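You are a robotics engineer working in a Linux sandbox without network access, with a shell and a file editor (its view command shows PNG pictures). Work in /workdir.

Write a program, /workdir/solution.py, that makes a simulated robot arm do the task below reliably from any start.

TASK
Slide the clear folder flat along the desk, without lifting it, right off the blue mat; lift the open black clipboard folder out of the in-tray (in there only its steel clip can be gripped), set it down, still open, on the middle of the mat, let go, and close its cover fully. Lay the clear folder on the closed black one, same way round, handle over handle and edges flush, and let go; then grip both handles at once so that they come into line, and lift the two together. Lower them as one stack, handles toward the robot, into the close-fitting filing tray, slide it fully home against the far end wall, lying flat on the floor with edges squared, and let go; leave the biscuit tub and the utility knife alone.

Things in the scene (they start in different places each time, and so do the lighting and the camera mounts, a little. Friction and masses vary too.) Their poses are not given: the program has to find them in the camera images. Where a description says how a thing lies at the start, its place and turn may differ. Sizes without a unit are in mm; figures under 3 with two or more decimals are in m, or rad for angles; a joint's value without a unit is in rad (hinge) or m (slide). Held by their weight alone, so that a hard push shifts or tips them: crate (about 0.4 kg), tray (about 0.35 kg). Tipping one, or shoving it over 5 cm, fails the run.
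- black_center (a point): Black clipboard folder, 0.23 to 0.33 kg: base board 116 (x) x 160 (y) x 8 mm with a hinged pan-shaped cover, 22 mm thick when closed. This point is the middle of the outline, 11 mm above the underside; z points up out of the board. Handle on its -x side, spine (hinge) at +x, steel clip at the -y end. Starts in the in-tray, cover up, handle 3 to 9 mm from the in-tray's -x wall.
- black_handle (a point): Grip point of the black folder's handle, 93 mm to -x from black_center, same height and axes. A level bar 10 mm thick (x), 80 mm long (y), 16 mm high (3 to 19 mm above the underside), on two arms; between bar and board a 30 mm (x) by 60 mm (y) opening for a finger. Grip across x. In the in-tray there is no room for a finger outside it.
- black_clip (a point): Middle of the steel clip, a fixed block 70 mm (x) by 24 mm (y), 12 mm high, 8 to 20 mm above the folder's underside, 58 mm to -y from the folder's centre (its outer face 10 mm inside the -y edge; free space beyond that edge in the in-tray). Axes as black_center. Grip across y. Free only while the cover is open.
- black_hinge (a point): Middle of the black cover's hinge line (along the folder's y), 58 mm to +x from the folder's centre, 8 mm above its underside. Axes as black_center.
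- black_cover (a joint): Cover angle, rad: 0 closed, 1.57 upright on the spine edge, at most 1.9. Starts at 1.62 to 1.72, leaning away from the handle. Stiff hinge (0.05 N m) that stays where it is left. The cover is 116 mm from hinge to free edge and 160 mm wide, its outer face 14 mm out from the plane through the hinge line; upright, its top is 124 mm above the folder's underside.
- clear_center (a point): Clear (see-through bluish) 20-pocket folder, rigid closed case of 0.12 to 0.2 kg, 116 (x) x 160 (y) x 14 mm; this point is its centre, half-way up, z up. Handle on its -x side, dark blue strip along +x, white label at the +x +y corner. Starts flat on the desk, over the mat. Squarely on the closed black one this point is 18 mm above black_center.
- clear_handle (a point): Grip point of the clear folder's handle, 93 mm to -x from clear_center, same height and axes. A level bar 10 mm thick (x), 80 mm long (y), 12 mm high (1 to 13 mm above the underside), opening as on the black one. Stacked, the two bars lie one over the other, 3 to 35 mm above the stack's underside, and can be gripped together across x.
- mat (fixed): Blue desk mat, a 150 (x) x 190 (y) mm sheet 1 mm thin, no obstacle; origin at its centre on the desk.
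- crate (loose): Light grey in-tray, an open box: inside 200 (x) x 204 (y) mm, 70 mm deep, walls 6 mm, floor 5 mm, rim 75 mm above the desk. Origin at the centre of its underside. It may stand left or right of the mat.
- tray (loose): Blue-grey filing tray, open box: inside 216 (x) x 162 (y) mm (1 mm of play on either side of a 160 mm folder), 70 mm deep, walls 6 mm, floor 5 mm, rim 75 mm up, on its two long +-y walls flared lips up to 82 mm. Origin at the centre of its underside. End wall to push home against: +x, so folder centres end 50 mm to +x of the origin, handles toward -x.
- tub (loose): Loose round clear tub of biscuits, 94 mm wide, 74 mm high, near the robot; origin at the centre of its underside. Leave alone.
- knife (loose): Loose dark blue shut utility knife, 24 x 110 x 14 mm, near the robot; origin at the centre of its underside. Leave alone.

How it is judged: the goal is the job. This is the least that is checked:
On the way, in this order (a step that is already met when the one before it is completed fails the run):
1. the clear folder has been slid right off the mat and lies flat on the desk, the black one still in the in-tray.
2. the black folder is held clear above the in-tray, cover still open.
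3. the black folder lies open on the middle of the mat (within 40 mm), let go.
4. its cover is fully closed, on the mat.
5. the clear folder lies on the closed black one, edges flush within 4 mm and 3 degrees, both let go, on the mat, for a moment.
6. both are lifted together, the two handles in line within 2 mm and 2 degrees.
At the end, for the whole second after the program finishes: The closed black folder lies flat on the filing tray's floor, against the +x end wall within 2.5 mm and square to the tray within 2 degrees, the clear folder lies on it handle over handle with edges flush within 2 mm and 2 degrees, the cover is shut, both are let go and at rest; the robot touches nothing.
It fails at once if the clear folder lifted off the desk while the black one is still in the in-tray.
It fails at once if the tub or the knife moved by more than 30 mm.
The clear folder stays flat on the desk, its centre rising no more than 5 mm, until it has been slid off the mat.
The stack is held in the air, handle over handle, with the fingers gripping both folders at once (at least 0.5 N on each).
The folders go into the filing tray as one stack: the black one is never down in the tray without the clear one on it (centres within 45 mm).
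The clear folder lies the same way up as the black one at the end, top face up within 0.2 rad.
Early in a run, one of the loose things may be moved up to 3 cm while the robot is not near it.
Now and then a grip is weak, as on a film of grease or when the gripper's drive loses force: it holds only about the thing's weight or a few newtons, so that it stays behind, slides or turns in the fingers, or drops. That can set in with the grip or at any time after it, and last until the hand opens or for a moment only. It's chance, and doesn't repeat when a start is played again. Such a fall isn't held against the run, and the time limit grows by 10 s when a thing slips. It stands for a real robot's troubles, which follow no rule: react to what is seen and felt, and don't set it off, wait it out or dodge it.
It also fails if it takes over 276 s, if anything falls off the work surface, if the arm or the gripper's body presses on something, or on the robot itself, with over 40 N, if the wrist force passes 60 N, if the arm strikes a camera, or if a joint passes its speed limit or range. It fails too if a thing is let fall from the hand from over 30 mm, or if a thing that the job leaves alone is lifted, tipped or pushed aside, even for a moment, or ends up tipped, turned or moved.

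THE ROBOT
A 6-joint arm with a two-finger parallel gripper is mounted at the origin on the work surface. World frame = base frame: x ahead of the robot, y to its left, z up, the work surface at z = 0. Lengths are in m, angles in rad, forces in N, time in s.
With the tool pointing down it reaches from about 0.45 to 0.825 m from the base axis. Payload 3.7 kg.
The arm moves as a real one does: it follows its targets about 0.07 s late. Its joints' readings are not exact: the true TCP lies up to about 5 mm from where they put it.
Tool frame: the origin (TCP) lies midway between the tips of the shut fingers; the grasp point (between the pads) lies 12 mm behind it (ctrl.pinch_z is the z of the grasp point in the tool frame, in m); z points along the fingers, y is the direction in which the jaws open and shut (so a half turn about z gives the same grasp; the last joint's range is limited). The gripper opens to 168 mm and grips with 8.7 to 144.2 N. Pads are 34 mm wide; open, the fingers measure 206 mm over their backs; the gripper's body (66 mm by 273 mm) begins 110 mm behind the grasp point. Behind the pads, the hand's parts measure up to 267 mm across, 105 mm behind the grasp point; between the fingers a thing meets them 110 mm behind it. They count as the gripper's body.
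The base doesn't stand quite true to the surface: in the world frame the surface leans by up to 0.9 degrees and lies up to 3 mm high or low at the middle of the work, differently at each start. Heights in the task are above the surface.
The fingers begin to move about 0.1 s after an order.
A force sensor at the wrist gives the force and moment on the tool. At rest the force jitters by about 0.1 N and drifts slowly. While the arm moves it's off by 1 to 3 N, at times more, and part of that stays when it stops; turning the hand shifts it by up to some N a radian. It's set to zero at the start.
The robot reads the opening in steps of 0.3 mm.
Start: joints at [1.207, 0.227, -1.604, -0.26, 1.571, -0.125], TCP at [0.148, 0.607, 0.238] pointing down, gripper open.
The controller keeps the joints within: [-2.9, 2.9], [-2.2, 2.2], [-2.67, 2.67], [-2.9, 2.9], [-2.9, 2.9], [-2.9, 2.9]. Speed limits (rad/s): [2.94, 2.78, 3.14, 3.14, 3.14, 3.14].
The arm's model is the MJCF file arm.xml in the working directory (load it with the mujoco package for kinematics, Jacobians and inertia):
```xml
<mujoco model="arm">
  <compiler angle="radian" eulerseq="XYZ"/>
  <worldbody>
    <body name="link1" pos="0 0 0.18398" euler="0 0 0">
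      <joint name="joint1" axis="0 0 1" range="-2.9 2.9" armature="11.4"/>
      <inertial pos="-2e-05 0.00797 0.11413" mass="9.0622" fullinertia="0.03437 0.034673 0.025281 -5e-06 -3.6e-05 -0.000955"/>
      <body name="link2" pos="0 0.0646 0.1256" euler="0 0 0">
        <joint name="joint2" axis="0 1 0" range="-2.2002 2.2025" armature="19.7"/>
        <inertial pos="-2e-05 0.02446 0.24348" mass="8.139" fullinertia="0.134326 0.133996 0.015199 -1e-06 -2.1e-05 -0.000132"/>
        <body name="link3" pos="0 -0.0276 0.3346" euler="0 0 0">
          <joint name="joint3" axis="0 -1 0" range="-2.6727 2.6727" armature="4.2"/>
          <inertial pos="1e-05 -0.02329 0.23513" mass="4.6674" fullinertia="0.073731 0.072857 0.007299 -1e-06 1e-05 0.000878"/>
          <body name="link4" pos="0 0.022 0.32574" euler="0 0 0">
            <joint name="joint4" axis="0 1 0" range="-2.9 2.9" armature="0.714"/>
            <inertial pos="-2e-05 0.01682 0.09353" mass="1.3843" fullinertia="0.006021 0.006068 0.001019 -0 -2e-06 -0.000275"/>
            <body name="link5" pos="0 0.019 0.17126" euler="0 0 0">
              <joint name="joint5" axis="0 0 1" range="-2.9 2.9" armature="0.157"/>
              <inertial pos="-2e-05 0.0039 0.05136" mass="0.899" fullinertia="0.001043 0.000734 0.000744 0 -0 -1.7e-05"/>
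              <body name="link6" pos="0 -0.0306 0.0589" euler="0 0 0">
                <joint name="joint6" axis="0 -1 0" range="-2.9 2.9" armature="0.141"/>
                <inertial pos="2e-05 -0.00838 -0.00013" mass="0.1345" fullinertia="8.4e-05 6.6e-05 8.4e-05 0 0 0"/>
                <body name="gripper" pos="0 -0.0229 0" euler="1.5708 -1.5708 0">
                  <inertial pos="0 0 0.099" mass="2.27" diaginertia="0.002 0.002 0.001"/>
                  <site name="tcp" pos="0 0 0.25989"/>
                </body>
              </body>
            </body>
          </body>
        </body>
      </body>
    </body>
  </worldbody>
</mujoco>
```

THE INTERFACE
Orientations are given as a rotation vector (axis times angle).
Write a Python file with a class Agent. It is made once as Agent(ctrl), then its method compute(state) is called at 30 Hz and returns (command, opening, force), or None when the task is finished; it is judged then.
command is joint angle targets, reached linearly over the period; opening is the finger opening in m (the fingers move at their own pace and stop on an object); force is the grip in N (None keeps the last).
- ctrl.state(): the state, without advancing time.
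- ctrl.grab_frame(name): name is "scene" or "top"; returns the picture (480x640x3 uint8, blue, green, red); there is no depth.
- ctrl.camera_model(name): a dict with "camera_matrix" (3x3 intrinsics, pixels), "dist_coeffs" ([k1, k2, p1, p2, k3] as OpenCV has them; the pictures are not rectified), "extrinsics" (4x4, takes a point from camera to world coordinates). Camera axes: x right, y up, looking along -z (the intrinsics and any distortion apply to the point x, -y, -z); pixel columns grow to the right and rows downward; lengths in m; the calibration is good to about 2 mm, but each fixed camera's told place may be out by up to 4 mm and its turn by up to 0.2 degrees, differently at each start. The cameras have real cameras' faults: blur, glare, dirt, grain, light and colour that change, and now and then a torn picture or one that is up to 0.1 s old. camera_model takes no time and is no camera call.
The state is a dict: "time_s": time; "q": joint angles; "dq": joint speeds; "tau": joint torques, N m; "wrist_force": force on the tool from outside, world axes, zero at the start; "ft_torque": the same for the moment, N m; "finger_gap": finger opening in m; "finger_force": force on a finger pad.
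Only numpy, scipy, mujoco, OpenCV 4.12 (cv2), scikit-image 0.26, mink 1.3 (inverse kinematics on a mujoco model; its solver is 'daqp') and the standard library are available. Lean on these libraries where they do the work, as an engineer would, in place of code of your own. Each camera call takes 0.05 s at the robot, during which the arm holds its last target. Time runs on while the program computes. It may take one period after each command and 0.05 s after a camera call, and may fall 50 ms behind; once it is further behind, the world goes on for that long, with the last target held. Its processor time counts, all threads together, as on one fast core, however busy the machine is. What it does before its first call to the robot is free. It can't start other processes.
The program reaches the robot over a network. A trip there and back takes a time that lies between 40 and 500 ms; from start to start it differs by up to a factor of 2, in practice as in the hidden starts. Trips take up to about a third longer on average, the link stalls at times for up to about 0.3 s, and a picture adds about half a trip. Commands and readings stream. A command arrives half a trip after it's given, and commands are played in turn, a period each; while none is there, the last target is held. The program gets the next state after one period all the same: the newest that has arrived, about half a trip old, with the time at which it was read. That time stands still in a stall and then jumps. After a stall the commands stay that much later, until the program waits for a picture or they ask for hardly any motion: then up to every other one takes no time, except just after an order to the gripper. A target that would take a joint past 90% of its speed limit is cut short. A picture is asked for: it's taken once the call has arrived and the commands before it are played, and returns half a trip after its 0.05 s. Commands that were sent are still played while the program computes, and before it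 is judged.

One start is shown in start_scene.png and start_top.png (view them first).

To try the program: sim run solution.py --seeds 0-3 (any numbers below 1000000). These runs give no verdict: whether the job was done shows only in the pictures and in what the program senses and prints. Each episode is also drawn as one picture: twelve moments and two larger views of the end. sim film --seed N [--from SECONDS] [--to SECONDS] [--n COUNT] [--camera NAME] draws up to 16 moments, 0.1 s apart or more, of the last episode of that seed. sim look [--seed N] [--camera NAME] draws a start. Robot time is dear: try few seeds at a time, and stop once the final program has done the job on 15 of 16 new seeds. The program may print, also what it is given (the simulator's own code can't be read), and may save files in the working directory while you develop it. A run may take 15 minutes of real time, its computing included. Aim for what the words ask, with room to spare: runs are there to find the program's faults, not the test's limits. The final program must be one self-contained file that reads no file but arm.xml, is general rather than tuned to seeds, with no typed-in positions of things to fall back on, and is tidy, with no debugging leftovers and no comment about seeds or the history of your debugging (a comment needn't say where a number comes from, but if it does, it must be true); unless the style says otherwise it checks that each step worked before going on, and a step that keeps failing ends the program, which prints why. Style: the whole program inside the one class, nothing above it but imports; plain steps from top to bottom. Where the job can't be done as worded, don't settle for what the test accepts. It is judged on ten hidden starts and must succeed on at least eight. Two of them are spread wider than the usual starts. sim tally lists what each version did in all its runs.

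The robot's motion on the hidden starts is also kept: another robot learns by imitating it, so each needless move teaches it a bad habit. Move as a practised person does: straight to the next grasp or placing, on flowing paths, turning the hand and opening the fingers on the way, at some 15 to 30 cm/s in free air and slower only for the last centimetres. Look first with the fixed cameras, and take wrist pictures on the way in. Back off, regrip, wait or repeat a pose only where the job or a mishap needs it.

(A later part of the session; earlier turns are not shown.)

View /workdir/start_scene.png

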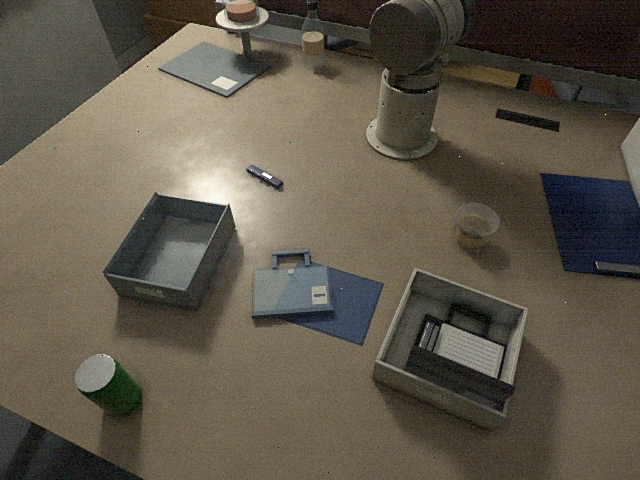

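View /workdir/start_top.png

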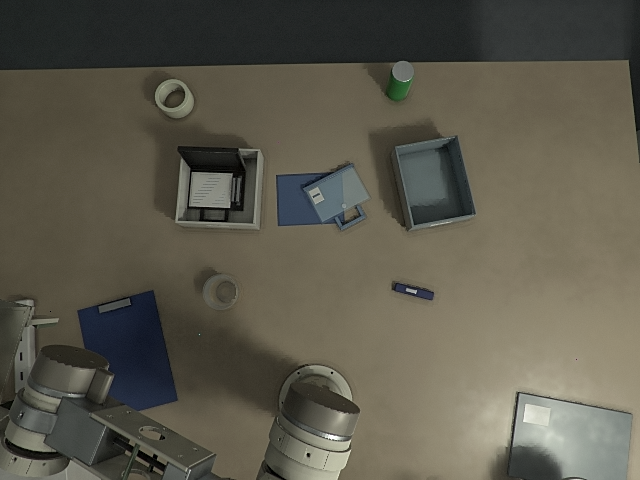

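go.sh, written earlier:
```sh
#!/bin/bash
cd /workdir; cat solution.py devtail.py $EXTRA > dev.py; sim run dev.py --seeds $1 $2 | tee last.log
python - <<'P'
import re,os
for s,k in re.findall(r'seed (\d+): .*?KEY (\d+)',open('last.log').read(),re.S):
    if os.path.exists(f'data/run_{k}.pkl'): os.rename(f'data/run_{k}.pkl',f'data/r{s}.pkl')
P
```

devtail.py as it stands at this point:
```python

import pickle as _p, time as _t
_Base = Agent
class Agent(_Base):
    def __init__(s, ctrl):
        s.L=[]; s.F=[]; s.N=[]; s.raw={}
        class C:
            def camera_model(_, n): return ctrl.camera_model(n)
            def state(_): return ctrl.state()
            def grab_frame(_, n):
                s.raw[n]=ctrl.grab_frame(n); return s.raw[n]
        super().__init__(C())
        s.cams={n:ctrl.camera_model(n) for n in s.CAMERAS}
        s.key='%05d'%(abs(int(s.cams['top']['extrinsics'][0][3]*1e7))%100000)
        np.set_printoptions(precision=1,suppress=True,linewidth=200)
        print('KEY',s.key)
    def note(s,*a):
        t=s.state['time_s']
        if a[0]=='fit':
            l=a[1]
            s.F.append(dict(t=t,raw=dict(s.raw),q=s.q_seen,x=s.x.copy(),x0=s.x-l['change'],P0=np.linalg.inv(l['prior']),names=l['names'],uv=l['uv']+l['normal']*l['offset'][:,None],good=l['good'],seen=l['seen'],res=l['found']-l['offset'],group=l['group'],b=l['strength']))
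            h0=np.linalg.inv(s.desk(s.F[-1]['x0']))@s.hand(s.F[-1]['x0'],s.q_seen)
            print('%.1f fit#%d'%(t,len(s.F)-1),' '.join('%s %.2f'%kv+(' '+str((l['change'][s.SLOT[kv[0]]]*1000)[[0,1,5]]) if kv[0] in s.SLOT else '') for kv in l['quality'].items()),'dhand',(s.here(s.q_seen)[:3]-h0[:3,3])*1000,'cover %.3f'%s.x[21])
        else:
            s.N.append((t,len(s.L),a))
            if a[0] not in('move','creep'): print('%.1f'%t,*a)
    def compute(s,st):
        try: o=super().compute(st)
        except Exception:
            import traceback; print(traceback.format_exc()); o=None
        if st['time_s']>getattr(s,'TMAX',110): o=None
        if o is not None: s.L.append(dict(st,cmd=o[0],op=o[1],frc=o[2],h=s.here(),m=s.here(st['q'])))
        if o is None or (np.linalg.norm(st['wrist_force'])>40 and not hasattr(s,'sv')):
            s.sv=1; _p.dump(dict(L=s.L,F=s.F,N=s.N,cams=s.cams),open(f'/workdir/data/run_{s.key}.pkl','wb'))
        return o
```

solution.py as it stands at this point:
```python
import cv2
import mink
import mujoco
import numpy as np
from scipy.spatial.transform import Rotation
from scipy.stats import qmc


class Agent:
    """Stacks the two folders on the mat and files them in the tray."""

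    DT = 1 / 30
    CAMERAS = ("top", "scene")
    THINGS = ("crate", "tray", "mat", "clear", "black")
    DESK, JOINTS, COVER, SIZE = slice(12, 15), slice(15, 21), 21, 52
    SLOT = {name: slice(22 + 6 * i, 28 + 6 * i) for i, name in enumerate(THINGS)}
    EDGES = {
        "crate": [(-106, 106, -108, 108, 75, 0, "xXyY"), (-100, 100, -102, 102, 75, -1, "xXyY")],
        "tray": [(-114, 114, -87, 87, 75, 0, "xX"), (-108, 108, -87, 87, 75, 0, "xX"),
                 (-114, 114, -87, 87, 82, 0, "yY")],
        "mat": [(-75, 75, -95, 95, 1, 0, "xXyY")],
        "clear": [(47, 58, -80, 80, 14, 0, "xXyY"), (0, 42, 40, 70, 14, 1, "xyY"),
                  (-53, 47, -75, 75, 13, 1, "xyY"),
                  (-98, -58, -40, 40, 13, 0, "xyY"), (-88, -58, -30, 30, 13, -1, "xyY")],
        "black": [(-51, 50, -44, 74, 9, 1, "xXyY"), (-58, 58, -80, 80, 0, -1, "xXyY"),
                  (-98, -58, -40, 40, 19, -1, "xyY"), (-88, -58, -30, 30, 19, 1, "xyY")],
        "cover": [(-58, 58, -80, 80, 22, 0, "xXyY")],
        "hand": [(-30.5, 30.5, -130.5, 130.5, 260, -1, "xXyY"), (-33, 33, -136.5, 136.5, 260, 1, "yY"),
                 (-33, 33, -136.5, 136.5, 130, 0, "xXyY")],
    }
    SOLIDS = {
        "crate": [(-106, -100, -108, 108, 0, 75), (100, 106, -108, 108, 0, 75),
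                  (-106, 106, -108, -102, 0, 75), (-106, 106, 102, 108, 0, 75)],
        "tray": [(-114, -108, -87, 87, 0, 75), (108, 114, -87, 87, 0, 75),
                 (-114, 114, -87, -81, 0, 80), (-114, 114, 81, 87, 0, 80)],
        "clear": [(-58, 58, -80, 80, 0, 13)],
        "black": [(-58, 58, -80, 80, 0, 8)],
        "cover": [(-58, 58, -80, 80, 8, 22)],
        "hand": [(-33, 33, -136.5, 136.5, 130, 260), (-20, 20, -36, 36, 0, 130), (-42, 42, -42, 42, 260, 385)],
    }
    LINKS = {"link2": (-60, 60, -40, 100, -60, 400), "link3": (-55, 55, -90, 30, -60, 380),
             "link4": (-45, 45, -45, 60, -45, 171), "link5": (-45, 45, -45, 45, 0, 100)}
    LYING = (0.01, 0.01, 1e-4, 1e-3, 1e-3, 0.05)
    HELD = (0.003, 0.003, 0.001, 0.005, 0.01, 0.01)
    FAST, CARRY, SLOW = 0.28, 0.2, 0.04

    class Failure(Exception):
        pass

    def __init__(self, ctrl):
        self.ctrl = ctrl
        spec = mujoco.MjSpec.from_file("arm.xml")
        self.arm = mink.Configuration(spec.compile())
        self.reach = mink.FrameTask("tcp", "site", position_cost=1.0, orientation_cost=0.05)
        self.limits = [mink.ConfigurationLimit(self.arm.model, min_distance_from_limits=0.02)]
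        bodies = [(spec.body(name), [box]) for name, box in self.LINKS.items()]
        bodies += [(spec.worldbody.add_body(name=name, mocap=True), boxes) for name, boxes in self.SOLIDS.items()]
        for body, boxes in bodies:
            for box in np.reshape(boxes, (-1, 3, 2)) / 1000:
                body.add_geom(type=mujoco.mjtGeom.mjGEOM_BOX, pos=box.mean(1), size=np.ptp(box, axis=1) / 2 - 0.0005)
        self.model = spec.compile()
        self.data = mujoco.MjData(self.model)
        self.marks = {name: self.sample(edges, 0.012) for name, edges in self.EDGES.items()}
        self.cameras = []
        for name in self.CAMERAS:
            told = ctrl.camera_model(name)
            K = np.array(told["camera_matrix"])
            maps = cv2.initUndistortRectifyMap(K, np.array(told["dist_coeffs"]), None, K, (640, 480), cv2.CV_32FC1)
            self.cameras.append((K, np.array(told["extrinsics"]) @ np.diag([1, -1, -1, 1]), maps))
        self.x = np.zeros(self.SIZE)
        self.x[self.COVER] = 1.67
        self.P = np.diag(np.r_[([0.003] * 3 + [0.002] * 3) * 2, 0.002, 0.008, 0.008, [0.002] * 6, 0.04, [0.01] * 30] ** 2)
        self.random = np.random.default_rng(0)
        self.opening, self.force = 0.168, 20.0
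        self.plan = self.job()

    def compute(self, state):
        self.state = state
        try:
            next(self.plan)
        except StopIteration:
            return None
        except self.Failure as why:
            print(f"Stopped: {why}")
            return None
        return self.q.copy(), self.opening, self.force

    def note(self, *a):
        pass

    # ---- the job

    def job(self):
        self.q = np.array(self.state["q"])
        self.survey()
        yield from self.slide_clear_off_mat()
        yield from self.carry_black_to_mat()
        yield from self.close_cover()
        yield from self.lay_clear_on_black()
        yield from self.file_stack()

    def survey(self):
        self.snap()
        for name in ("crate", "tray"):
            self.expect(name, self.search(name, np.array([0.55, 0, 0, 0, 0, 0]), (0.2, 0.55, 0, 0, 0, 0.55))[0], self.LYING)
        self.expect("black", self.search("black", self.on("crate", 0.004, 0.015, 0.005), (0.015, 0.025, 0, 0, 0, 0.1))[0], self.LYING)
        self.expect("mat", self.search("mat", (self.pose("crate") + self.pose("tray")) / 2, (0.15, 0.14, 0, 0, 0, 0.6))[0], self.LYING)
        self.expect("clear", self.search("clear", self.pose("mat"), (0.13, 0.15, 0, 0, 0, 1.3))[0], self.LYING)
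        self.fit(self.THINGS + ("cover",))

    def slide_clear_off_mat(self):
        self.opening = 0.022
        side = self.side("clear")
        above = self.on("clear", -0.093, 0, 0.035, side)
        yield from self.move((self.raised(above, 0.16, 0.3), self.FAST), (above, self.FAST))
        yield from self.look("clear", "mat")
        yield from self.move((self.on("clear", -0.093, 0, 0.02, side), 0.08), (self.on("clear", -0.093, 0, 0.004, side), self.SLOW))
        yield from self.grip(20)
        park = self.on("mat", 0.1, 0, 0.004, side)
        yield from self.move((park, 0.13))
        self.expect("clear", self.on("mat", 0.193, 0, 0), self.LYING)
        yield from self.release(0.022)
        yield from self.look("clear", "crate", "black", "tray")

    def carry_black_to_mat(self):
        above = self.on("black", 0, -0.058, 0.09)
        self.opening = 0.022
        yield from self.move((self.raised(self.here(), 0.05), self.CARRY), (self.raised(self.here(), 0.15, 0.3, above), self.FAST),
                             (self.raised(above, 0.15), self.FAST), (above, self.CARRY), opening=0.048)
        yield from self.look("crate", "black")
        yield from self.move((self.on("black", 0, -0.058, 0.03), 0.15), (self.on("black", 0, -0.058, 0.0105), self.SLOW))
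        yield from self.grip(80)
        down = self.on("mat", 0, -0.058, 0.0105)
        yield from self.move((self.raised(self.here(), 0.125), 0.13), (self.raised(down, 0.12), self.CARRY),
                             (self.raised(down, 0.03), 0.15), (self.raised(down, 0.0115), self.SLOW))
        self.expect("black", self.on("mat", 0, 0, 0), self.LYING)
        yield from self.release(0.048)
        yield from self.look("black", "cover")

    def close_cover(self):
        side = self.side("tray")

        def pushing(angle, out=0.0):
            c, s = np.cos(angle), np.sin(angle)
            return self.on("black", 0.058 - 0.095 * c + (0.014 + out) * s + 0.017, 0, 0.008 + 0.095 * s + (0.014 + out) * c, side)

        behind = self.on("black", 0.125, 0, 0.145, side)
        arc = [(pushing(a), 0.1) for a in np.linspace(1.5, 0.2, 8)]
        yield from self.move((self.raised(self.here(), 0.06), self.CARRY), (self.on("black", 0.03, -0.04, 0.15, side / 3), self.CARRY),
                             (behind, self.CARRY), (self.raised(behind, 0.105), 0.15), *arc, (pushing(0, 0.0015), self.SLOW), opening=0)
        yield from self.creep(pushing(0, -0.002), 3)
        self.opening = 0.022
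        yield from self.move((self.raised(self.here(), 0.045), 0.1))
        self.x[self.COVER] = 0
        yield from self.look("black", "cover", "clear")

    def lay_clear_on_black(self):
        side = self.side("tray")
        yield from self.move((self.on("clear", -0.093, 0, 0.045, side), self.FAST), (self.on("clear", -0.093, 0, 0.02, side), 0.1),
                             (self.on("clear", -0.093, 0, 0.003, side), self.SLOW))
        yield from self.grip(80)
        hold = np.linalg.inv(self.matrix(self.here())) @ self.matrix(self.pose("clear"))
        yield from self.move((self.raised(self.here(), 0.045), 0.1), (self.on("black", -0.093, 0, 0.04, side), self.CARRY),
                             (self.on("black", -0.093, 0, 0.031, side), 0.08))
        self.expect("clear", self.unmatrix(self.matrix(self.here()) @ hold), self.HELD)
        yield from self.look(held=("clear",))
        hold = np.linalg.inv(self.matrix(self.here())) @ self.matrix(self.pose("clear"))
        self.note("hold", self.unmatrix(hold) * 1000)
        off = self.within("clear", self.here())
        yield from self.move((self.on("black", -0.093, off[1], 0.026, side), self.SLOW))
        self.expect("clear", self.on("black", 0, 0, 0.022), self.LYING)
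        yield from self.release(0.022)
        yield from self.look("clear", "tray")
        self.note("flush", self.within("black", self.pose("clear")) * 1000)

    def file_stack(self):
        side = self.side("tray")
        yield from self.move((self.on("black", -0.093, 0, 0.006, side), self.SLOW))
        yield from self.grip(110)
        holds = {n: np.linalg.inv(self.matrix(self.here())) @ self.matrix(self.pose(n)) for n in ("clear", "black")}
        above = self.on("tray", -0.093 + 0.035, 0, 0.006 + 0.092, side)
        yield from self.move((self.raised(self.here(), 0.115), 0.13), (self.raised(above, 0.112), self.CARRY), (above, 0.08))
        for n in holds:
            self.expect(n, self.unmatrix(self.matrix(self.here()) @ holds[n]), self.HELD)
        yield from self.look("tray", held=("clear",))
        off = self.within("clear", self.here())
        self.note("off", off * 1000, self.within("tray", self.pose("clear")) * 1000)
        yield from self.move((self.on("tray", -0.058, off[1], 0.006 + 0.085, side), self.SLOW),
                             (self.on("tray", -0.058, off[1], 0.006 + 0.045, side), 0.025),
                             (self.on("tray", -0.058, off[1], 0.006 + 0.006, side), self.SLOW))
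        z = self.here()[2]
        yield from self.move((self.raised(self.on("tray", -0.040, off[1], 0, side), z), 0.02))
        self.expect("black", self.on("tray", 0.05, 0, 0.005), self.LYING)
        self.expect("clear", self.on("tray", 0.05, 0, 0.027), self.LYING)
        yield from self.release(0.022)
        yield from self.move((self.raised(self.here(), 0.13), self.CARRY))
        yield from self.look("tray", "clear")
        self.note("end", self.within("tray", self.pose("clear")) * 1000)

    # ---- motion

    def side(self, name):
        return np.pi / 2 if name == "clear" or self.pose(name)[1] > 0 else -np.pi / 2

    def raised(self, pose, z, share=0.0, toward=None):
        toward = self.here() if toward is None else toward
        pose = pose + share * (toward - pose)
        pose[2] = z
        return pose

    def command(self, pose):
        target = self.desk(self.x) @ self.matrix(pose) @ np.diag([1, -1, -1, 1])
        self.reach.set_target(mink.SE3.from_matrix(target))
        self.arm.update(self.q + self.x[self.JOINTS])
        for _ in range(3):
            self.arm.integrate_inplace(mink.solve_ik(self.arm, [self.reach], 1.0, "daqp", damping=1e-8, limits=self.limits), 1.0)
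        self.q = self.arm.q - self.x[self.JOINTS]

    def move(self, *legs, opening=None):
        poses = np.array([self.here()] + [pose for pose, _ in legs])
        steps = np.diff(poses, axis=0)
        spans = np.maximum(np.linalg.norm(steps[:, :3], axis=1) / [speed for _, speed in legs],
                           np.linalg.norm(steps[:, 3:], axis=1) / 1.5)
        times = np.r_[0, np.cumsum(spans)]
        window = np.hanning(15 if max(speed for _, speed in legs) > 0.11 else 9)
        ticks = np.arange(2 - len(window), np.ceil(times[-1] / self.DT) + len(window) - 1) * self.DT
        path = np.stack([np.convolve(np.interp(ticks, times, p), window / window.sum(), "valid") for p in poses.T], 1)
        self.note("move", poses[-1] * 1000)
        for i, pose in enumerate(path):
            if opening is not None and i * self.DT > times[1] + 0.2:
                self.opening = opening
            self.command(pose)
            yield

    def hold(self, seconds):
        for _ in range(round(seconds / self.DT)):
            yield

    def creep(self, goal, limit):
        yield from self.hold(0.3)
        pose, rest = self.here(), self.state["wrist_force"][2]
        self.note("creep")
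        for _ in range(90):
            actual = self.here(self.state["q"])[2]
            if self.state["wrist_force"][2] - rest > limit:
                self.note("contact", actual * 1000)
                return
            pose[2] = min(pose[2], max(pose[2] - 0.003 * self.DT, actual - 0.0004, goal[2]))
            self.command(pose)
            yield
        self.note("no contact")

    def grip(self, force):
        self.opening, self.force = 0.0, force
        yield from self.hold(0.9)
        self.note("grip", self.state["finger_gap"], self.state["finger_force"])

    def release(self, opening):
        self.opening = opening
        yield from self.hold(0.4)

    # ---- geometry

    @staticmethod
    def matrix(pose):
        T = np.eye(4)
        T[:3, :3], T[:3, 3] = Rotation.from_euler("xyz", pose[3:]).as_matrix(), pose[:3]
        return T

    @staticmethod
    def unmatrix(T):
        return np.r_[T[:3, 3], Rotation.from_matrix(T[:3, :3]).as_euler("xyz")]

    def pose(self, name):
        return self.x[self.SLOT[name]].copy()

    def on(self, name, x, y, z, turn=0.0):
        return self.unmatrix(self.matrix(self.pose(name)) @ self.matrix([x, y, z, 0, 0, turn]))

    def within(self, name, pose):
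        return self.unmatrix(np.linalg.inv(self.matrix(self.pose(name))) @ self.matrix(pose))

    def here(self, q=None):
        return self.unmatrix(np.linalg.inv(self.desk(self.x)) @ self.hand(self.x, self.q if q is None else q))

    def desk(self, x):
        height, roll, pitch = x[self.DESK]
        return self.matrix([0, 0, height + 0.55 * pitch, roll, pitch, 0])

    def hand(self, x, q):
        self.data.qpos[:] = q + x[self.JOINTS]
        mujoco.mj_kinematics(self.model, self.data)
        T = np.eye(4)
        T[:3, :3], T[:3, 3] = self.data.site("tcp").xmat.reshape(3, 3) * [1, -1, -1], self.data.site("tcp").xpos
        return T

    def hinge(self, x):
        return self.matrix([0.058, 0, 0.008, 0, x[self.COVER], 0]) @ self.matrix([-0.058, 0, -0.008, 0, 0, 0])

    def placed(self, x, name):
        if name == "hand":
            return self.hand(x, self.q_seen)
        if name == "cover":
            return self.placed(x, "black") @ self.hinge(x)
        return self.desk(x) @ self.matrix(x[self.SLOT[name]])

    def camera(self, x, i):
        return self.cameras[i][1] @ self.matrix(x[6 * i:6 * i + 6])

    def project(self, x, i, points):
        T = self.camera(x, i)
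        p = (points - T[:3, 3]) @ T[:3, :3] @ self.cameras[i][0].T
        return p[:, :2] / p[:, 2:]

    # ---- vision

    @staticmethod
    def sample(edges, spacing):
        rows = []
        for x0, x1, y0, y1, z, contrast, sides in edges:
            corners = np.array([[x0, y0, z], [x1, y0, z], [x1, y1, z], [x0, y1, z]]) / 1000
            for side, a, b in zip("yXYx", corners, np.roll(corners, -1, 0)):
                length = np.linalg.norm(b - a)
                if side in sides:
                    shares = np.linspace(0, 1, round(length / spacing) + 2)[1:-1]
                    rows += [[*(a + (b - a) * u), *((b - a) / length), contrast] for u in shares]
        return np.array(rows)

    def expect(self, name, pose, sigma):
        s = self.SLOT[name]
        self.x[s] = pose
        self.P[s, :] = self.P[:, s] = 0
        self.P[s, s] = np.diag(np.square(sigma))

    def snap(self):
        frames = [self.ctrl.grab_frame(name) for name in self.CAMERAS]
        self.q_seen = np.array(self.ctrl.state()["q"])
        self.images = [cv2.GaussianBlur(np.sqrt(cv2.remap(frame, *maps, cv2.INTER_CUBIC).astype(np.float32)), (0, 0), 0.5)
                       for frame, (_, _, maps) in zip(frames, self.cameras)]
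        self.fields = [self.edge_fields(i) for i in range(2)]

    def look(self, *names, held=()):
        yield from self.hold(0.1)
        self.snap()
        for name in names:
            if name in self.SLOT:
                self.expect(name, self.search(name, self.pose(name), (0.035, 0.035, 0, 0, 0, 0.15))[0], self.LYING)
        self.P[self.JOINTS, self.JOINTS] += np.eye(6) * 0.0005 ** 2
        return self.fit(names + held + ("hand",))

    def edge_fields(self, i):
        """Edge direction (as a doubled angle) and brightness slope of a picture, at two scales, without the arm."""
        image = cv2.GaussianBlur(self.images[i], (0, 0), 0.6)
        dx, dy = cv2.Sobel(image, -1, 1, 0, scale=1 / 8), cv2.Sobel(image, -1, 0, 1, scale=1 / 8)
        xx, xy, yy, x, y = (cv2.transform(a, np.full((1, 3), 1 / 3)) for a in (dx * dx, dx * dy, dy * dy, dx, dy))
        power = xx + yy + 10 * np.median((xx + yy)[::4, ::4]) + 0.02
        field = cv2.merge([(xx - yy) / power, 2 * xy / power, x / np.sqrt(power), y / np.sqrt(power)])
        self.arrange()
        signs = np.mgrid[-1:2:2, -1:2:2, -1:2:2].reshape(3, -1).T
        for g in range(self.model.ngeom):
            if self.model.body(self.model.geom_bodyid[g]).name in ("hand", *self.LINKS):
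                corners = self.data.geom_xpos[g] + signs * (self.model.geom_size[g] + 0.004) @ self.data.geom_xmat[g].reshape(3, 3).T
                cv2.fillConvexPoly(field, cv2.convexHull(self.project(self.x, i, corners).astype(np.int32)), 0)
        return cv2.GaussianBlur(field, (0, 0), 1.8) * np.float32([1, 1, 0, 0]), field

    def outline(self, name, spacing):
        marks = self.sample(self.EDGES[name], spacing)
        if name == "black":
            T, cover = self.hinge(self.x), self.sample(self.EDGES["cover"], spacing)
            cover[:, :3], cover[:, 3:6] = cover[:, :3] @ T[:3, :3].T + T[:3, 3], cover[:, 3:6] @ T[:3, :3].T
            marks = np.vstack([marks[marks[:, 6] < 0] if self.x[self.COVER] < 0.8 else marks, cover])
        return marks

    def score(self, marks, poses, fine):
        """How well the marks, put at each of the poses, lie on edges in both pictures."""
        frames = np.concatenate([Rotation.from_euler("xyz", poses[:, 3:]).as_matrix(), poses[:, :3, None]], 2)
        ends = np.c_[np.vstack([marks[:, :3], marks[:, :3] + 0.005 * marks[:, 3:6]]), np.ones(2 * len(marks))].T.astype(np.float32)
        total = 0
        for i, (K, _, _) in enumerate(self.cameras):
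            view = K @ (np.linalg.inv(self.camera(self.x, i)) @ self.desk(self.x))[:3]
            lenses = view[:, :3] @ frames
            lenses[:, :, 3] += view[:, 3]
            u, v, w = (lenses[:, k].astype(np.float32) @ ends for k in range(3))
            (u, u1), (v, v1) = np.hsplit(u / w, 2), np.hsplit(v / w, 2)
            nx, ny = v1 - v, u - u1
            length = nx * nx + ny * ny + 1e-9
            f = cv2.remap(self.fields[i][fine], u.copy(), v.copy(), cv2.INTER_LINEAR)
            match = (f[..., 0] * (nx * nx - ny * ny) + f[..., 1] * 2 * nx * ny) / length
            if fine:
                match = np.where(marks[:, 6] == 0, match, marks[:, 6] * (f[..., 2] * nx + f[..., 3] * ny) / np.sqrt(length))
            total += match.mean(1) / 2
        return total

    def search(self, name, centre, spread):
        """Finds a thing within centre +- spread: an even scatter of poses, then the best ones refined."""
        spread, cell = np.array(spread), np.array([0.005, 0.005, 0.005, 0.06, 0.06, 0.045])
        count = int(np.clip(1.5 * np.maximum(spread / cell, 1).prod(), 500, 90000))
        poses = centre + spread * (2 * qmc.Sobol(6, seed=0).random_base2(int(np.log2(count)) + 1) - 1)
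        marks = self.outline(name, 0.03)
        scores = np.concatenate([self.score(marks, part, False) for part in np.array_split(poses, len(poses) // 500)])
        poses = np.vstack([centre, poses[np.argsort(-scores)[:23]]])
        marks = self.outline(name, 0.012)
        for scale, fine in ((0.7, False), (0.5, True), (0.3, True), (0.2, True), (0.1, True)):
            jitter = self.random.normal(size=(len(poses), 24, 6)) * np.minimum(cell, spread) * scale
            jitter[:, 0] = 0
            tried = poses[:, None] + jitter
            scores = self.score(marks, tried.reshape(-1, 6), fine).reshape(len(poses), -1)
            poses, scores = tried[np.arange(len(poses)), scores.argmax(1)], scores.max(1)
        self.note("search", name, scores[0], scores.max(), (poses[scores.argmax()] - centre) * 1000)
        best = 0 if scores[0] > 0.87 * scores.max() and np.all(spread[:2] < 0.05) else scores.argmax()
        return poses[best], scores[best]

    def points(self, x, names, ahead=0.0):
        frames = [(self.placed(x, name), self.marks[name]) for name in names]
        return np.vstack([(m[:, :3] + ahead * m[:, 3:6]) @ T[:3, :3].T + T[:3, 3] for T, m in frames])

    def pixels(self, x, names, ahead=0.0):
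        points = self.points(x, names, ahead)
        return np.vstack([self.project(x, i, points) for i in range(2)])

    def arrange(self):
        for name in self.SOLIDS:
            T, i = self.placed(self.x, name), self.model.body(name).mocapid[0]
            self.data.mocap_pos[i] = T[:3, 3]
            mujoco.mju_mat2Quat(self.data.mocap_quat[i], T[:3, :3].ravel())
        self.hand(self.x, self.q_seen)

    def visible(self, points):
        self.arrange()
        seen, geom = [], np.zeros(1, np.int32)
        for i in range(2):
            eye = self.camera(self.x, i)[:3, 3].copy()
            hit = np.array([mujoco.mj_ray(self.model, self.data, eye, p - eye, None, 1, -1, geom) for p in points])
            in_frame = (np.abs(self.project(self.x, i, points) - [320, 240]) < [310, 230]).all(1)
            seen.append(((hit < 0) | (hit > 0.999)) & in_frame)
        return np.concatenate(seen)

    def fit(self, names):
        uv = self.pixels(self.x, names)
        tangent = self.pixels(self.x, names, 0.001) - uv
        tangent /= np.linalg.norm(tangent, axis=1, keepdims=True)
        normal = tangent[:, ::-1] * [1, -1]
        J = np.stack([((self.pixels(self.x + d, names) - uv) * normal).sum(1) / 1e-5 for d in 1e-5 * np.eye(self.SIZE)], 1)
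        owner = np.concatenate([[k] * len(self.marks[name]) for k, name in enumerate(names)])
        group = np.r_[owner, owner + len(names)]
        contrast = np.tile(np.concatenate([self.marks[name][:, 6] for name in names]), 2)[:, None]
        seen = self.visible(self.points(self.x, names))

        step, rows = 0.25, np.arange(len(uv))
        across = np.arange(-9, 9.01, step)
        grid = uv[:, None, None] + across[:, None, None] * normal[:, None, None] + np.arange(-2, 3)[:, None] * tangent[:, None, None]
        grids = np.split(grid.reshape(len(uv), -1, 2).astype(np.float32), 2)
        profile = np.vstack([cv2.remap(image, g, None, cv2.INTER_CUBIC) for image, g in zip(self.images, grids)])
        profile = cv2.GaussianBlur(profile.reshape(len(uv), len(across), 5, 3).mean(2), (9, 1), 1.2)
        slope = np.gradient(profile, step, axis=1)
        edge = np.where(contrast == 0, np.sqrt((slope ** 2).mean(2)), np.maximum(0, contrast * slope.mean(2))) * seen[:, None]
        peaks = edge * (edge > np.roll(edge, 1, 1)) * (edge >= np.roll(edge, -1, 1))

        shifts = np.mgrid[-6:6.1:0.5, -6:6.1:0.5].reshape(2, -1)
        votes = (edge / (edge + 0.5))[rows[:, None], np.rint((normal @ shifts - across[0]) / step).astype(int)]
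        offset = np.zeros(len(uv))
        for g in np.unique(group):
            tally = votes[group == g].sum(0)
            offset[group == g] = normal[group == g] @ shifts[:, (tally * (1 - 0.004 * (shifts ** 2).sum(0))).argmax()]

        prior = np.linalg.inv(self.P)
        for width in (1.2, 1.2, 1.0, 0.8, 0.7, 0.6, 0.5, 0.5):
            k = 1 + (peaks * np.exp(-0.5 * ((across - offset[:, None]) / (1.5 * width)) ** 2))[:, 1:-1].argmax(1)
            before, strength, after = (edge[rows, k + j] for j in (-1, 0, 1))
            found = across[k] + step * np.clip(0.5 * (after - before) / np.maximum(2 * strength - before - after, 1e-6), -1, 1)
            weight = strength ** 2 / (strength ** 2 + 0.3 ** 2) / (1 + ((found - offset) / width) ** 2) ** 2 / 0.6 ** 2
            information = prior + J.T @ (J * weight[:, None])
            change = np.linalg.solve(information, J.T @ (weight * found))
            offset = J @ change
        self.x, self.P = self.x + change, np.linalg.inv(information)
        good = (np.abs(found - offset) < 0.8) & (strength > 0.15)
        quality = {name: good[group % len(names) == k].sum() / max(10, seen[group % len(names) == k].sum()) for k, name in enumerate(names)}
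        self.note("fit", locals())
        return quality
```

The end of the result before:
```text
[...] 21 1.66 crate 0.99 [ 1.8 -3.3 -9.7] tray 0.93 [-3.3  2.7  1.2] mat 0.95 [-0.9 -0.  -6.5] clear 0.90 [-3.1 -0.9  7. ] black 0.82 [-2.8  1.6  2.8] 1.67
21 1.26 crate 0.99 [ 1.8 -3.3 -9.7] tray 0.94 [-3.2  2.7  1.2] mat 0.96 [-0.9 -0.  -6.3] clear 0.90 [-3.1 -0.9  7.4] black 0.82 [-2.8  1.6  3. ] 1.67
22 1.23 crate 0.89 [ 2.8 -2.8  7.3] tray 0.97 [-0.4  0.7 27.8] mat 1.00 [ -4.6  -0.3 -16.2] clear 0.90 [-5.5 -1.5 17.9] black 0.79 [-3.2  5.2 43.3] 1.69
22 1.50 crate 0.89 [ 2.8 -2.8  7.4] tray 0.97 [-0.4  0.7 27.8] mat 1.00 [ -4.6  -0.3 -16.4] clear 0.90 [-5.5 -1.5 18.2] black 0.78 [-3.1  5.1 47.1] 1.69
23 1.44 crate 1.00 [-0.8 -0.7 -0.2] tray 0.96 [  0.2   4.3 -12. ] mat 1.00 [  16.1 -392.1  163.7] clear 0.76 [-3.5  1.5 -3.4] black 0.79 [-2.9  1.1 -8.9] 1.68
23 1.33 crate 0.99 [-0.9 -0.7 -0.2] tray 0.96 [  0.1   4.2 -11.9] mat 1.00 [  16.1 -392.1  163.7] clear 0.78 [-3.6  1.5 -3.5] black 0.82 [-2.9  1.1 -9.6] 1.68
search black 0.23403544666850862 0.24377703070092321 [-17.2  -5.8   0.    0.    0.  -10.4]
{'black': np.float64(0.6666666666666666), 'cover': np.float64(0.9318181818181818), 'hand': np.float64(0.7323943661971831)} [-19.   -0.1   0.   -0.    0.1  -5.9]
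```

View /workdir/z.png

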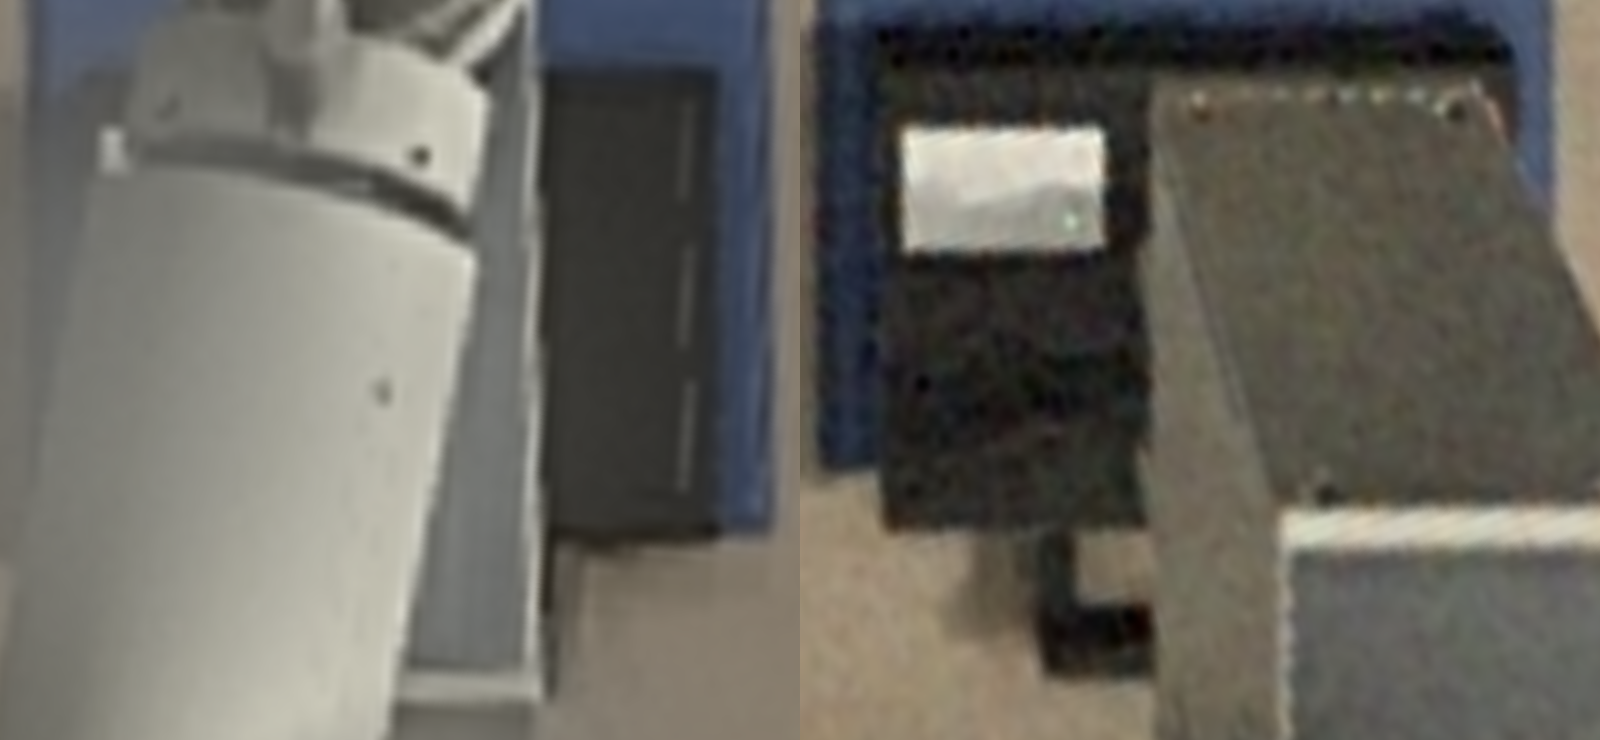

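```bash
cd /workdir; python - <<'E'
import re
s=open('solution.py').read()
s=s.replace('''"cover": [(-58, 58, -80, 80, 22, 0, "xXyY")]''','''"cover": [(-58, 58, -80, 80, 22, 0, "xXyY"), (13, 43, 24, 74, 22, 1, "xXyY")]''')
a=s.index('    # ---- the job'); b=s.index('    # ---- geometry')
s=s[:a]+'''    # ---- the job

    def job(self):
        self.q = np.array(self.state["q"])
        self.survey()
        yield from self.slide_clear_off_mat()
        yield from self.carry_black_to_mat()
        yield from self.close_cover()
        yield from self.lay_clear_on_black()
        yield from self.lift_stack_into_tray()

    def survey(self):
        self.snap()
        for name in ("crate", "tray"):
            self.expect(name, self.search(name, np.array([0.55, 0, 0, 0, 0, 0]), (0.2, 0.55, 0, 0, 0, 0.55))[0], self.LYING)
        self.expect("black", self.search("black", self.on("crate", 0.004, 0.015, 0.005), (0.015, 0.025, 0, 0, 0, 0.1))[0], self.LYING)
        self.expect("mat", self.search("mat", (self.pose("crate") + self.pose("tray")) / 2, (0.15, 0.14, 0, 0, 0, 0.6))[0], self.LYING)
        self.expect("clear", self.search("clear", self.pose("mat"), (0.13, 0.15, 0, 0, 0, 1.3))[0], self.LYING)
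        self.fit(self.THINGS + ("cover",))

    def slide_clear_off_mat(self):
        turn = self.jaw_turn("clear", "mat")
        self.opening = self.BAR_OPENING
        above = self.on("clear", self.HANDLE, 0, 0.035, turn)
        yield from self.move((self.at_height(above + 0.25 * (self.here() - above), 0.16), self.FAST), (above, self.FAST))
        yield from self.look("clear", "crate", "black")
        yield from self.move(*self.descent(self.on("clear", self.HANDLE, 0, 0.004, turn), 0.018))
        yield from self.grip(0.010, 20)
        yield from self.move((self.on("mat", 0.1, 0, 0.004, turn), 0.15))
        self.expect("clear", self.on("mat", 0.1 - self.HANDLE, 0, 0), self.LYING)
        self.note("released", self.q.copy())
        yield from self.release(self.BAR_OPENING)
        start, above = self.here(), self.on("black", 0, self.CLIP, 0.09)
        yield from self.move((self.at_height(start, 0.04), self.CARRY), (self.at_height(start + 0.35 * (above - start), 0.16), self.FAST, 0.048),
                             (self.at_height(above, 0.15), self.FAST), (above, self.CARRY))
        yield from self.look("clear", "crate", "black", "tray")

    def carry_black_to_mat(self):
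        yield from self.move(*self.descent(self.on("black", 0, self.CLIP, 0.0105), 0.018))
        yield from self.grip(0.024, 80)
        down = self.on("mat", 0, self.CLIP, 0.0113)
        yield from self.move((self.at_height(self.here(), 0.125), self.CARRY), (self.at_height(down, 0.115), self.FAST),
                             *self.descent(down, 0.018))
        self.expect("black", self.on("mat", 0, 0, 0), self.LYING)
        yield from self.release(0.048)
        yield from self.look("black")

    def close_cover(self):
        turn, start, pinched, gap = self.jaw_turn("black", "tray"), self.x[self.COVER], 1.05, 0.032

        def along_cover(angle, radius, tilt, across):
            """Hand on the cover's outer face at this radius, leaning toward the handle, set off along its jaws."""
            c, s = np.cos(angle), np.sin(angle)
            face = self.matrix([0.058 - radius * c + 0.014 * s, 0, 0.008 + radius * s + 0.014 * c, 0, -tilt, 0])
            return self.unmatrix(self.matrix(self.pose("black")) @ face @ self.matrix([-across, 0, 0, 0, 0, turn]))

        def pinching(angle, radius=0.1):
            return along_cover(angle, radius, np.pi / 2 - angle, 0.007)

        def pushing(angle):
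            return along_cover(angle, 0.1, (np.pi / 2 - pinched) * angle / pinched, gap / 2)

        here, over = self.here(), pinching(start, 0.14)
        yield from self.move((self.at_height(here, 0.05), self.CARRY), (self.at_height(here + 0.3 * (over - here), 0.145), self.CARRY, 0.04),
                             (over, self.CARRY), (pinching(start), 0.08))
        yield from self.grip(0.014, 15)
        yield from self.move(*[(pinching(a), 0.09) for a in np.linspace(start, pinched, 7)[1:]])
        yield from self.release(gap)
        shut = pushing(0)
        yield from self.move(*[(pushing(a), 0.1) for a in np.linspace(pinched, 0.15, 7)], (self.at_height(shut, shut[2] + 0.0018), 0.03))
        yield from self.press(0.004)
        self.x[self.COVER] = 0
        yield from self.look("black")

    def lay_clear_on_black(self):
        turn = self.jaw_turn("clear", "black", "tray")
        take = self.on("clear", self.HANDLE, 0, 0.003, turn)
        yield from self.move((self.at_height(self.here(), 0.05), self.CARRY), (self.at_height(take, 0.05), self.FAST, self.BAR_OPENING),
                             *self.descent(take, 0.018))
        yield from self.grip(0.010, 60)
        down = self.on("black", self.HANDLE, 0, 0.026, turn)
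        yield from self.move((self.at_height(self.here(), 0.045), 0.15), (self.at_height(down, 0.045), self.CARRY), *self.descent(down, 0.012))
        self.expect("clear", self.on("black", 0, 0, 0.022), self.LYING)
        yield from self.release(self.BAR_OPENING)
        yield from self.look("clear", "tray")
        self.note("flush", self.within("black", self.pose("clear")) * 1000)

    def lift_stack_into_tray(self):
        turn, tip = self.jaw_turn("black", "tray"), 0.006
        yield from self.move((self.on("black", self.HANDLE, 0, tip, turn), self.SLOW))
        yield from self.grip(0.010, 110)
        holds = {n: np.linalg.inv(self.matrix(self.here())) @ self.matrix(self.pose(n)) for n in ("clear", "black")}
        above = self.on("tray", self.HANDLE + 0.038, 0, tip + 0.094, turn)
        yield from self.move((self.at_height(self.here(), 0.112), self.CARRY), (self.at_height(above, 0.106), self.FAST), (above, 0.08))
        for n in holds:
            self.expect(n, self.unmatrix(self.matrix(self.here()) @ holds[n]), self.HELD)
        yield from self.look("tray", held=("clear",))
        off = self.within("clear", self.here())
        self.note("off", off * 1000, self.within("tray", self.pose("clear")) * 1000)

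        def in_tray(x, z):
            return self.on("tray", self.HANDLE + x, off[1], tip + z, turn)

        yield from self.move((in_tray(0.038, 0.085), self.SLOW), (in_tray(0.038, 0.045), 0.03), (in_tray(0.038, 0.014), 0.06),
                             (in_tray(0.038, 0.006), 0.025), (in_tray(0.053, 0.006), 0.025))
        self.expect("black", self.on("tray", 0.05, 0, 0.005), self.LYING)
        self.expect("clear", self.on("tray", 0.05, 0, 0.027), self.LYING)
        yield from self.release(self.BAR_OPENING)
        yield from self.move((self.at_height(self.here(), 0.13), self.CARRY))
        yield from self.look("tray", "clear")
        self.note("end", self.within("tray", self.pose("clear")) * 1000)

    # ---- motion

    def jaw_turn(self, *names):
        """The quarter turn that sets the jaws across x of these things: the nearer one, if the last joint allows it."""
        poses, yaw = [self.pose(name) for name in names], self.here()[5]
        turns = sorted((np.pi / 2, -np.pi / 2), key=lambda turn: abs(poses[0][5] + turn - yaw))
        return min(turns, key=lambda turn: max(2.5, *(abs(np.arctan2(p[1], p[0] - 0.06) - 0.15 - p[5] - turn) for p in poses)))

    @staticmethod
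    def at_height(pose, z):
        return np.r_[pose[:2], z, pose[3:]]

    def descent(self, pose, slow):
        """Legs that end at the pose along the fingers' axis, ever more slowly."""
        back = np.r_[self.matrix(pose)[:3, 2], 0, 0, 0]
        return (pose + slow * back, self.CARRY), (pose + 0.003 * back, self.SLOW), (pose, 0.015)

    def command(self, pose):
        target = self.desk(self.x) @ self.matrix(pose) @ np.diag([1, -1, -1, 1])
        self.reach.set_target(mink.SE3.from_matrix(target))
        self.arm.update(self.q + self.x[self.JOINTS])
        for _ in range(3):
            self.arm.integrate_inplace(mink.solve_ik(self.arm, [self.reach], 1.0, "daqp", damping=1e-8, limits=self.limits), 1.0)
        self.q = self.arm.q - self.x[self.JOINTS]

    def move(self, *legs):
        """Flows through legs of (pose, speed[, finger opening to take up on that leg]), rounding the corners."""
        poses = np.array([self.here()] + [leg[0] for leg in legs])
        steps = np.diff(poses, axis=0)
        spans = np.maximum(np.linalg.norm(steps[:, :3], axis=1) / [leg[1] for leg in legs], np.linalg.norm(steps[:, 3:], axis=1) / 1.6)
        times, window = np.r_[0, np.cumsum(spans)], np.hanning(17)[1:-1]
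        ticks = np.arange(2 - len(window), np.ceil(times[-1] / self.DT) + len(window)) * self.DT
        path = np.stack([np.convolve(np.interp(ticks, times, p), window / window.sum(), "valid") for p in poses.T], 1)
        self.note("move", poses[-1] * 1000)
        for i, pose in enumerate(path):
            for leg, begins in zip(legs, times):
                if len(leg) > 2 and (i - len(window) / 2) * self.DT >= begins:
                    self.opening = leg[2]
            self.command(pose)
            yield
            if self.held and abs(self.state["finger_gap"] - self.held) > 0.003:
                yield from self.hold(1.5)
                self.snap()
                self.fit(("hand",))
                raise self.Failure("slip")

    def hold(self, seconds):
        for _ in range(round(seconds / self.DT)):
            yield

    def press(self, depth):
        yield from self.hold(0.2)
        pose, rest = self.here(), self.state["wrist_force"][2]
        lowest = pose[2] - depth
        for _ in range(75):
            actual = self.here(self.state["q"])[2]
            if self.state["wrist_force"][2] - rest > 2:
                self.note("contact", actual * 1000)
                return
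            pose[2] = min(pose[2], max(pose[2] - 0.005 * self.DT, actual - 0.0008, lowest))
            self.command(pose)
            yield
        self.note("no contact")

    def grip(self, width, force):
        self.opening, self.force, firm = 0.0, force, 0
        for _ in range(45):
            yield
            firm = firm + 1 if self.state["finger_force"] > 0.8 * force else 0
            if firm == 3:
                break
        self.note("grip", self.state["finger_gap"], self.state["finger_force"])
        self.held = width

    def release(self, opening):
        yield from self.hold(0.07)
        self.opening, self.held = opening, 0
        yield from self.hold(0.27)

'''+s[b:]
s=s.replace('''        self.random =''','''        self.held = 0
        self.random =''')
s=s.replace('''    class Failure''','''    HANDLE, CLIP, BAR_OPENING = -0.093, -0.058, 0.022

    class Failure''')
s=s.replace('return self.fit(names + held + ("hand",))','return self.fit(names + held + (("cover", "hand") if "black" in names else ("hand",)))')
open('solution.py','w').write(s)
d=open('devtail.py').read()
d=d.replace("not in('move','creep')","not in('move','creep','released','search')")
d=d.replace("        if o is None or (np","        if o is None or len(s.F)!=getattr(s,'nf',0) or (np").replace("            s.sv=1; _p.dump","            s.nf=len(s.F); _p.dump").replace(">40 and not hasattr(s,'sv'))",">25)")
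open('devtail.py','w').write(d)
E
./go.sh 0-2 --film
```

```text
seed 0: ran (41.89 s, 2.49 s of it while the program computed)
  peaks (forces smoothed over 0.04 s; joint_speed as a share of its limit): {'wrist_N': 25.14, 'joint_speed': 0.81}
  printed:
    KEY 78485
    0.0 fit#0 crate 0.94 [ 10.4  -3.  -10. ] tray 0.89 [-0.4  1.6  0.5] mat 0.96 [-6.1  0.2 -3.6] clear 0.81 [ -3.1   1.9 -11. ] black 0.86 [13.9 -1.6 42.9] cover 0.73 dhand [ 0.   3.2 -9.9] cover 1.645
    5.1 fit#1 clear 0.79 [ 0.2 -0.  -0.6] crate 0.97 [-0.8 -0.3 -0.6] black 0.81 [-0.  -1.   1.3] cover 0.62 hand 0.92 dhand [ 2.2 -0.7  3.1] cover 1.651
    7.2 grip 0.009842 19.999381005764008
    11.3 fit#2 clear 0.90 [-0.1  0.  -1.1] crate 0.97 [ 0.  -0.  -9.7] black 0.63 [-0.3  0.1  4.6] tray 0.88 [-1.6 -0.8 -4.5] cover 0.95 hand 0.69 dhand [ 0.4  0.  -0.2] cover 1.652
    13.8 grip 0.023569 79.9626624584198
    17.3 fit#3 black 0.79 [-0.9 -0.7 -3.6] cover 0.85 hand 0.86 dhand [-0.4  0.3  0.3] cover 1.651
    20.6 grip 0.013727 14.989800900220871
    24.5 contact 23.854952783012962
    24.6 fit#4 black 0.53 [-0.2  1.7 -5.8] cover 0.95 hand 0.99 dhand [0.  0.  0.2] cover 0.000
    27.5 grip 0.009583 59.998489022254944
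    30.1 fit#5 clear 0.94 [-0.9  0.3 -2.2] tray 0.89 [-1.9 -0.7 -3.7] hand 0.99 dhand [ 0.1 -0.   0.2] cover 0.001
    30.1 flush [-0.1 -0.  22.   0.  -0.  -0.8]
    32.1 grip 0.009583 109.996287971735
    34.5 fit#6 tray 0.75 [-1.2 -0.8  9.2] clear 0.70 [ 0.   0.8 -6.7] hand 0.93 dhand [-0.4  0.7 -0.9] cover 0.000
    34.5 off [  -93.3    -0.8   -16.7    -5.7    -0.9 -1563.3] [ 38.2   3.2 116.2   2.   -4.4  -2.7]
    40.0 fit#7 tray 0.83 [-2.1 -0.1  7.7] clear 0.83 [ 1.9  0.6 10. ] hand 0.88 dhand [ 0.2 -0.   0. ] cover 0.000
    40.0 end [53.4  0.1 27.   0.3 -0.  -5.3]
seed 1: ran (43.73 s, 2.61 s of it while the program computed)
  peaks (forces smoothed over 0.04 s; joint_speed as a share of its limit): {'wrist_N': 17.44, 'joint_speed': 0.78}
  printed:
    KEY 73843
    0.0 fit#0 crate 0.94 [-1.2 -2.5 11.4] tray 0.94 [-4.2  4.4  4.5] mat 0.55 [-1.  -4.  15.5] clear 0.84 [ 1.3 -0.8 -6.4] black 0.83 [ 0.3 -4.9  0.5] cover 0.76 dhand [-2.7  0.4 -3.3] cover 1.637
    5.3 fit#1 clear 0.65 [ 1.4 -5.5 -8.1] crate 0.93 [ 0.9 -2.3  7.4] black 0.80 [-0.  -2.  19.8] cover 0.78 hand 0.67 dhand [1.4 0.5 2.6] cover 1.637
    7.5 grip 0.009842 20.00319242477417
    12.0 fit#2 clear 0.83 [-0.7 -0.5 -3.8] crate 0.95 [-1.  -0.5 -2.3] black 0.77 [ 0.7 -1.3 51.4] tray 0.88 [-0.7 -1.2 11.2] cover 0.79 hand 0.91 dhand [ 0.1 -0.6 -1.3] cover 1.636
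    14.6 grip 0.023569 79.99871492385864
    18.1 fit#3 black 0.93 [ 1.1 -0.8  9.3] cover 0.93 hand 0.68 dhand [ 0.4 -0.   0.1] cover 1.636
    21.6 grip 0.013727 14.990861266851425
    25.9 contact 21.9077069542609
    25.9 fit#4 black 0.74 [-0.6 -0.6 -0.2] cover 0.93 hand 0.64 dhand [-0.2 -0.  -0.1] cover -0.000
    28.9 grip 0.009324 60.00173628330231
    31.6 fit#5 clear 0.65 [ 0.6 -2.8 11.2] tray 0.90 [-0.  -0.5  4.8] hand 0.67 dhand [ 0.1 -0.1  0.1] cover -0.000
    31.6 flush [ 2.4 -0.  22.   0.  -0.   6.4]
    33.7 grip 0.009583 109.99916017055511
    36.1 fit#6 tray 0.97 [ 0.3 -1.7 -5.1] clear 0.66 [-2.2 -1.9 -2.2] hand 0.83 dhand [0.5 0.7 0.6] cover -0.000
    36.1 off [ -92.7    3.1  -14.8   -5.3   -0.8 1566.9] [ 37.9  -1.8 114.9   0.5   4.6   3.5]
    41.7 fit#7 tray 0.94 [-0.9 -0.   1. ] clear 0.81 [-0.6 -1.3 -8.7] hand 0.87 dhand [0.3 0.3 0.3] cover -0.000
    41.7 end [50.2 -3.1 27.  -0.  -0.2  2.8]
seed 2: ran (42.58 s, 2.6 s of it while the program computed)
  peaks (forces smoothed over 0.04 s; joint_speed as a share of its limit): {'wrist_N': 15.04, 'joint_speed': 0.78}
  printed:
    KEY 90251
    0.0 fit#0 crate 0.97 [  1.5   1.2 -14.3] tray 0.88 [-0.8 -1.8  8. ] mat 0.96 [-3.1  0.2 -4.9] clear 0.92 [-2.5  0.5  0.2] black 0.84 [12.5 -3.5 -1.3] cover 0.67 dhand [ 1.6  3.8 -5.2] cover 1.641
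    5.2 fit#1 clear 0.88 [-1.3 -1.2 -1.5] crate 0.99 [-0.8 -1.1 -0.6] black 0.82 [-0.7 -2.7 -1.2] cover 0.84 hand 0.92 dhand [ 2.3 -0.2  3.7] cover 1.641
    7.4 grip 0.009842 20.002346634864807
    11.7 fit#2 clear 0.89 [-0.3 -0.4 -0.2] crate 0.93 [ -0.5   0.4 -10.5] black 0.74 [ 1.  -0.9 -4.8] tray 0.71 [-1.7  0.4 -0.8] cover 0.72 hand 0.64 dhand [0.3 0.  0. ] cover 1.640
    14.2 grip 0.023569 80.00335693359375
    18.0 fit#3 black 0.87 [ 2.  -0.5 -1.1] cover 0.90 hand 0.96 dhand [0.2 0.4 0.1] cover 1.639
    21.6 grip 0.013727 14.987494200468063
    25.4 contact 24.42980478688308
    25.5 fit#4 black 0.77 [-1.2  1.1 -5.3] cover 0.69 hand 0.97 dhand [-0.3  0.2 -0.1] cover 0.000
    28.4 grip 0.009583 59.99920427799225
    31.0 fit#5 clear 0.92 [-0.2 -0.7  2. ] tray 0.71 [-1.5  0.3 -2. ] hand 0.97 dhand [-0.   0.  -0.2] cover 0.000
    31.0 flush [-0.2 -0.3 22.   0.  -0.  -4.3]
    33.1 grip 0.009583 109.99914541840553
    35.1 fit#6 tray 0.94 [-0.9 -0.6 -7.2] clear 0.77 [ 0.2  0.2 -0.5] hand 0.90 dhand [-0.3  0.3 -0.5] cover 0.000
    35.1 off [ -93.3   -0.2  -16.5    2.9    0.  1575.2] [ 38.4  -0.  116.2   1.1  -2.2  -2.6]
    40.6 fit#7 tray 0.85 [ 3.2 -1.5 -8.6] clear 0.82 [-1.5  1.5 -0.7] hand 0.78 dhand [ 0.   0.1 -0.2] cover 0.000
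    40.6 end [ 35.6   0.   27.    0.3   0.  -16.4]
seed 0 drawn, picture: /workdir/pics/film_31_0.png
seed 1 drawn, picture: /workdir/pics/film_31_1.png
seed 2 drawn, picture: /workdir/pics/film_31_2.png
3 run
```

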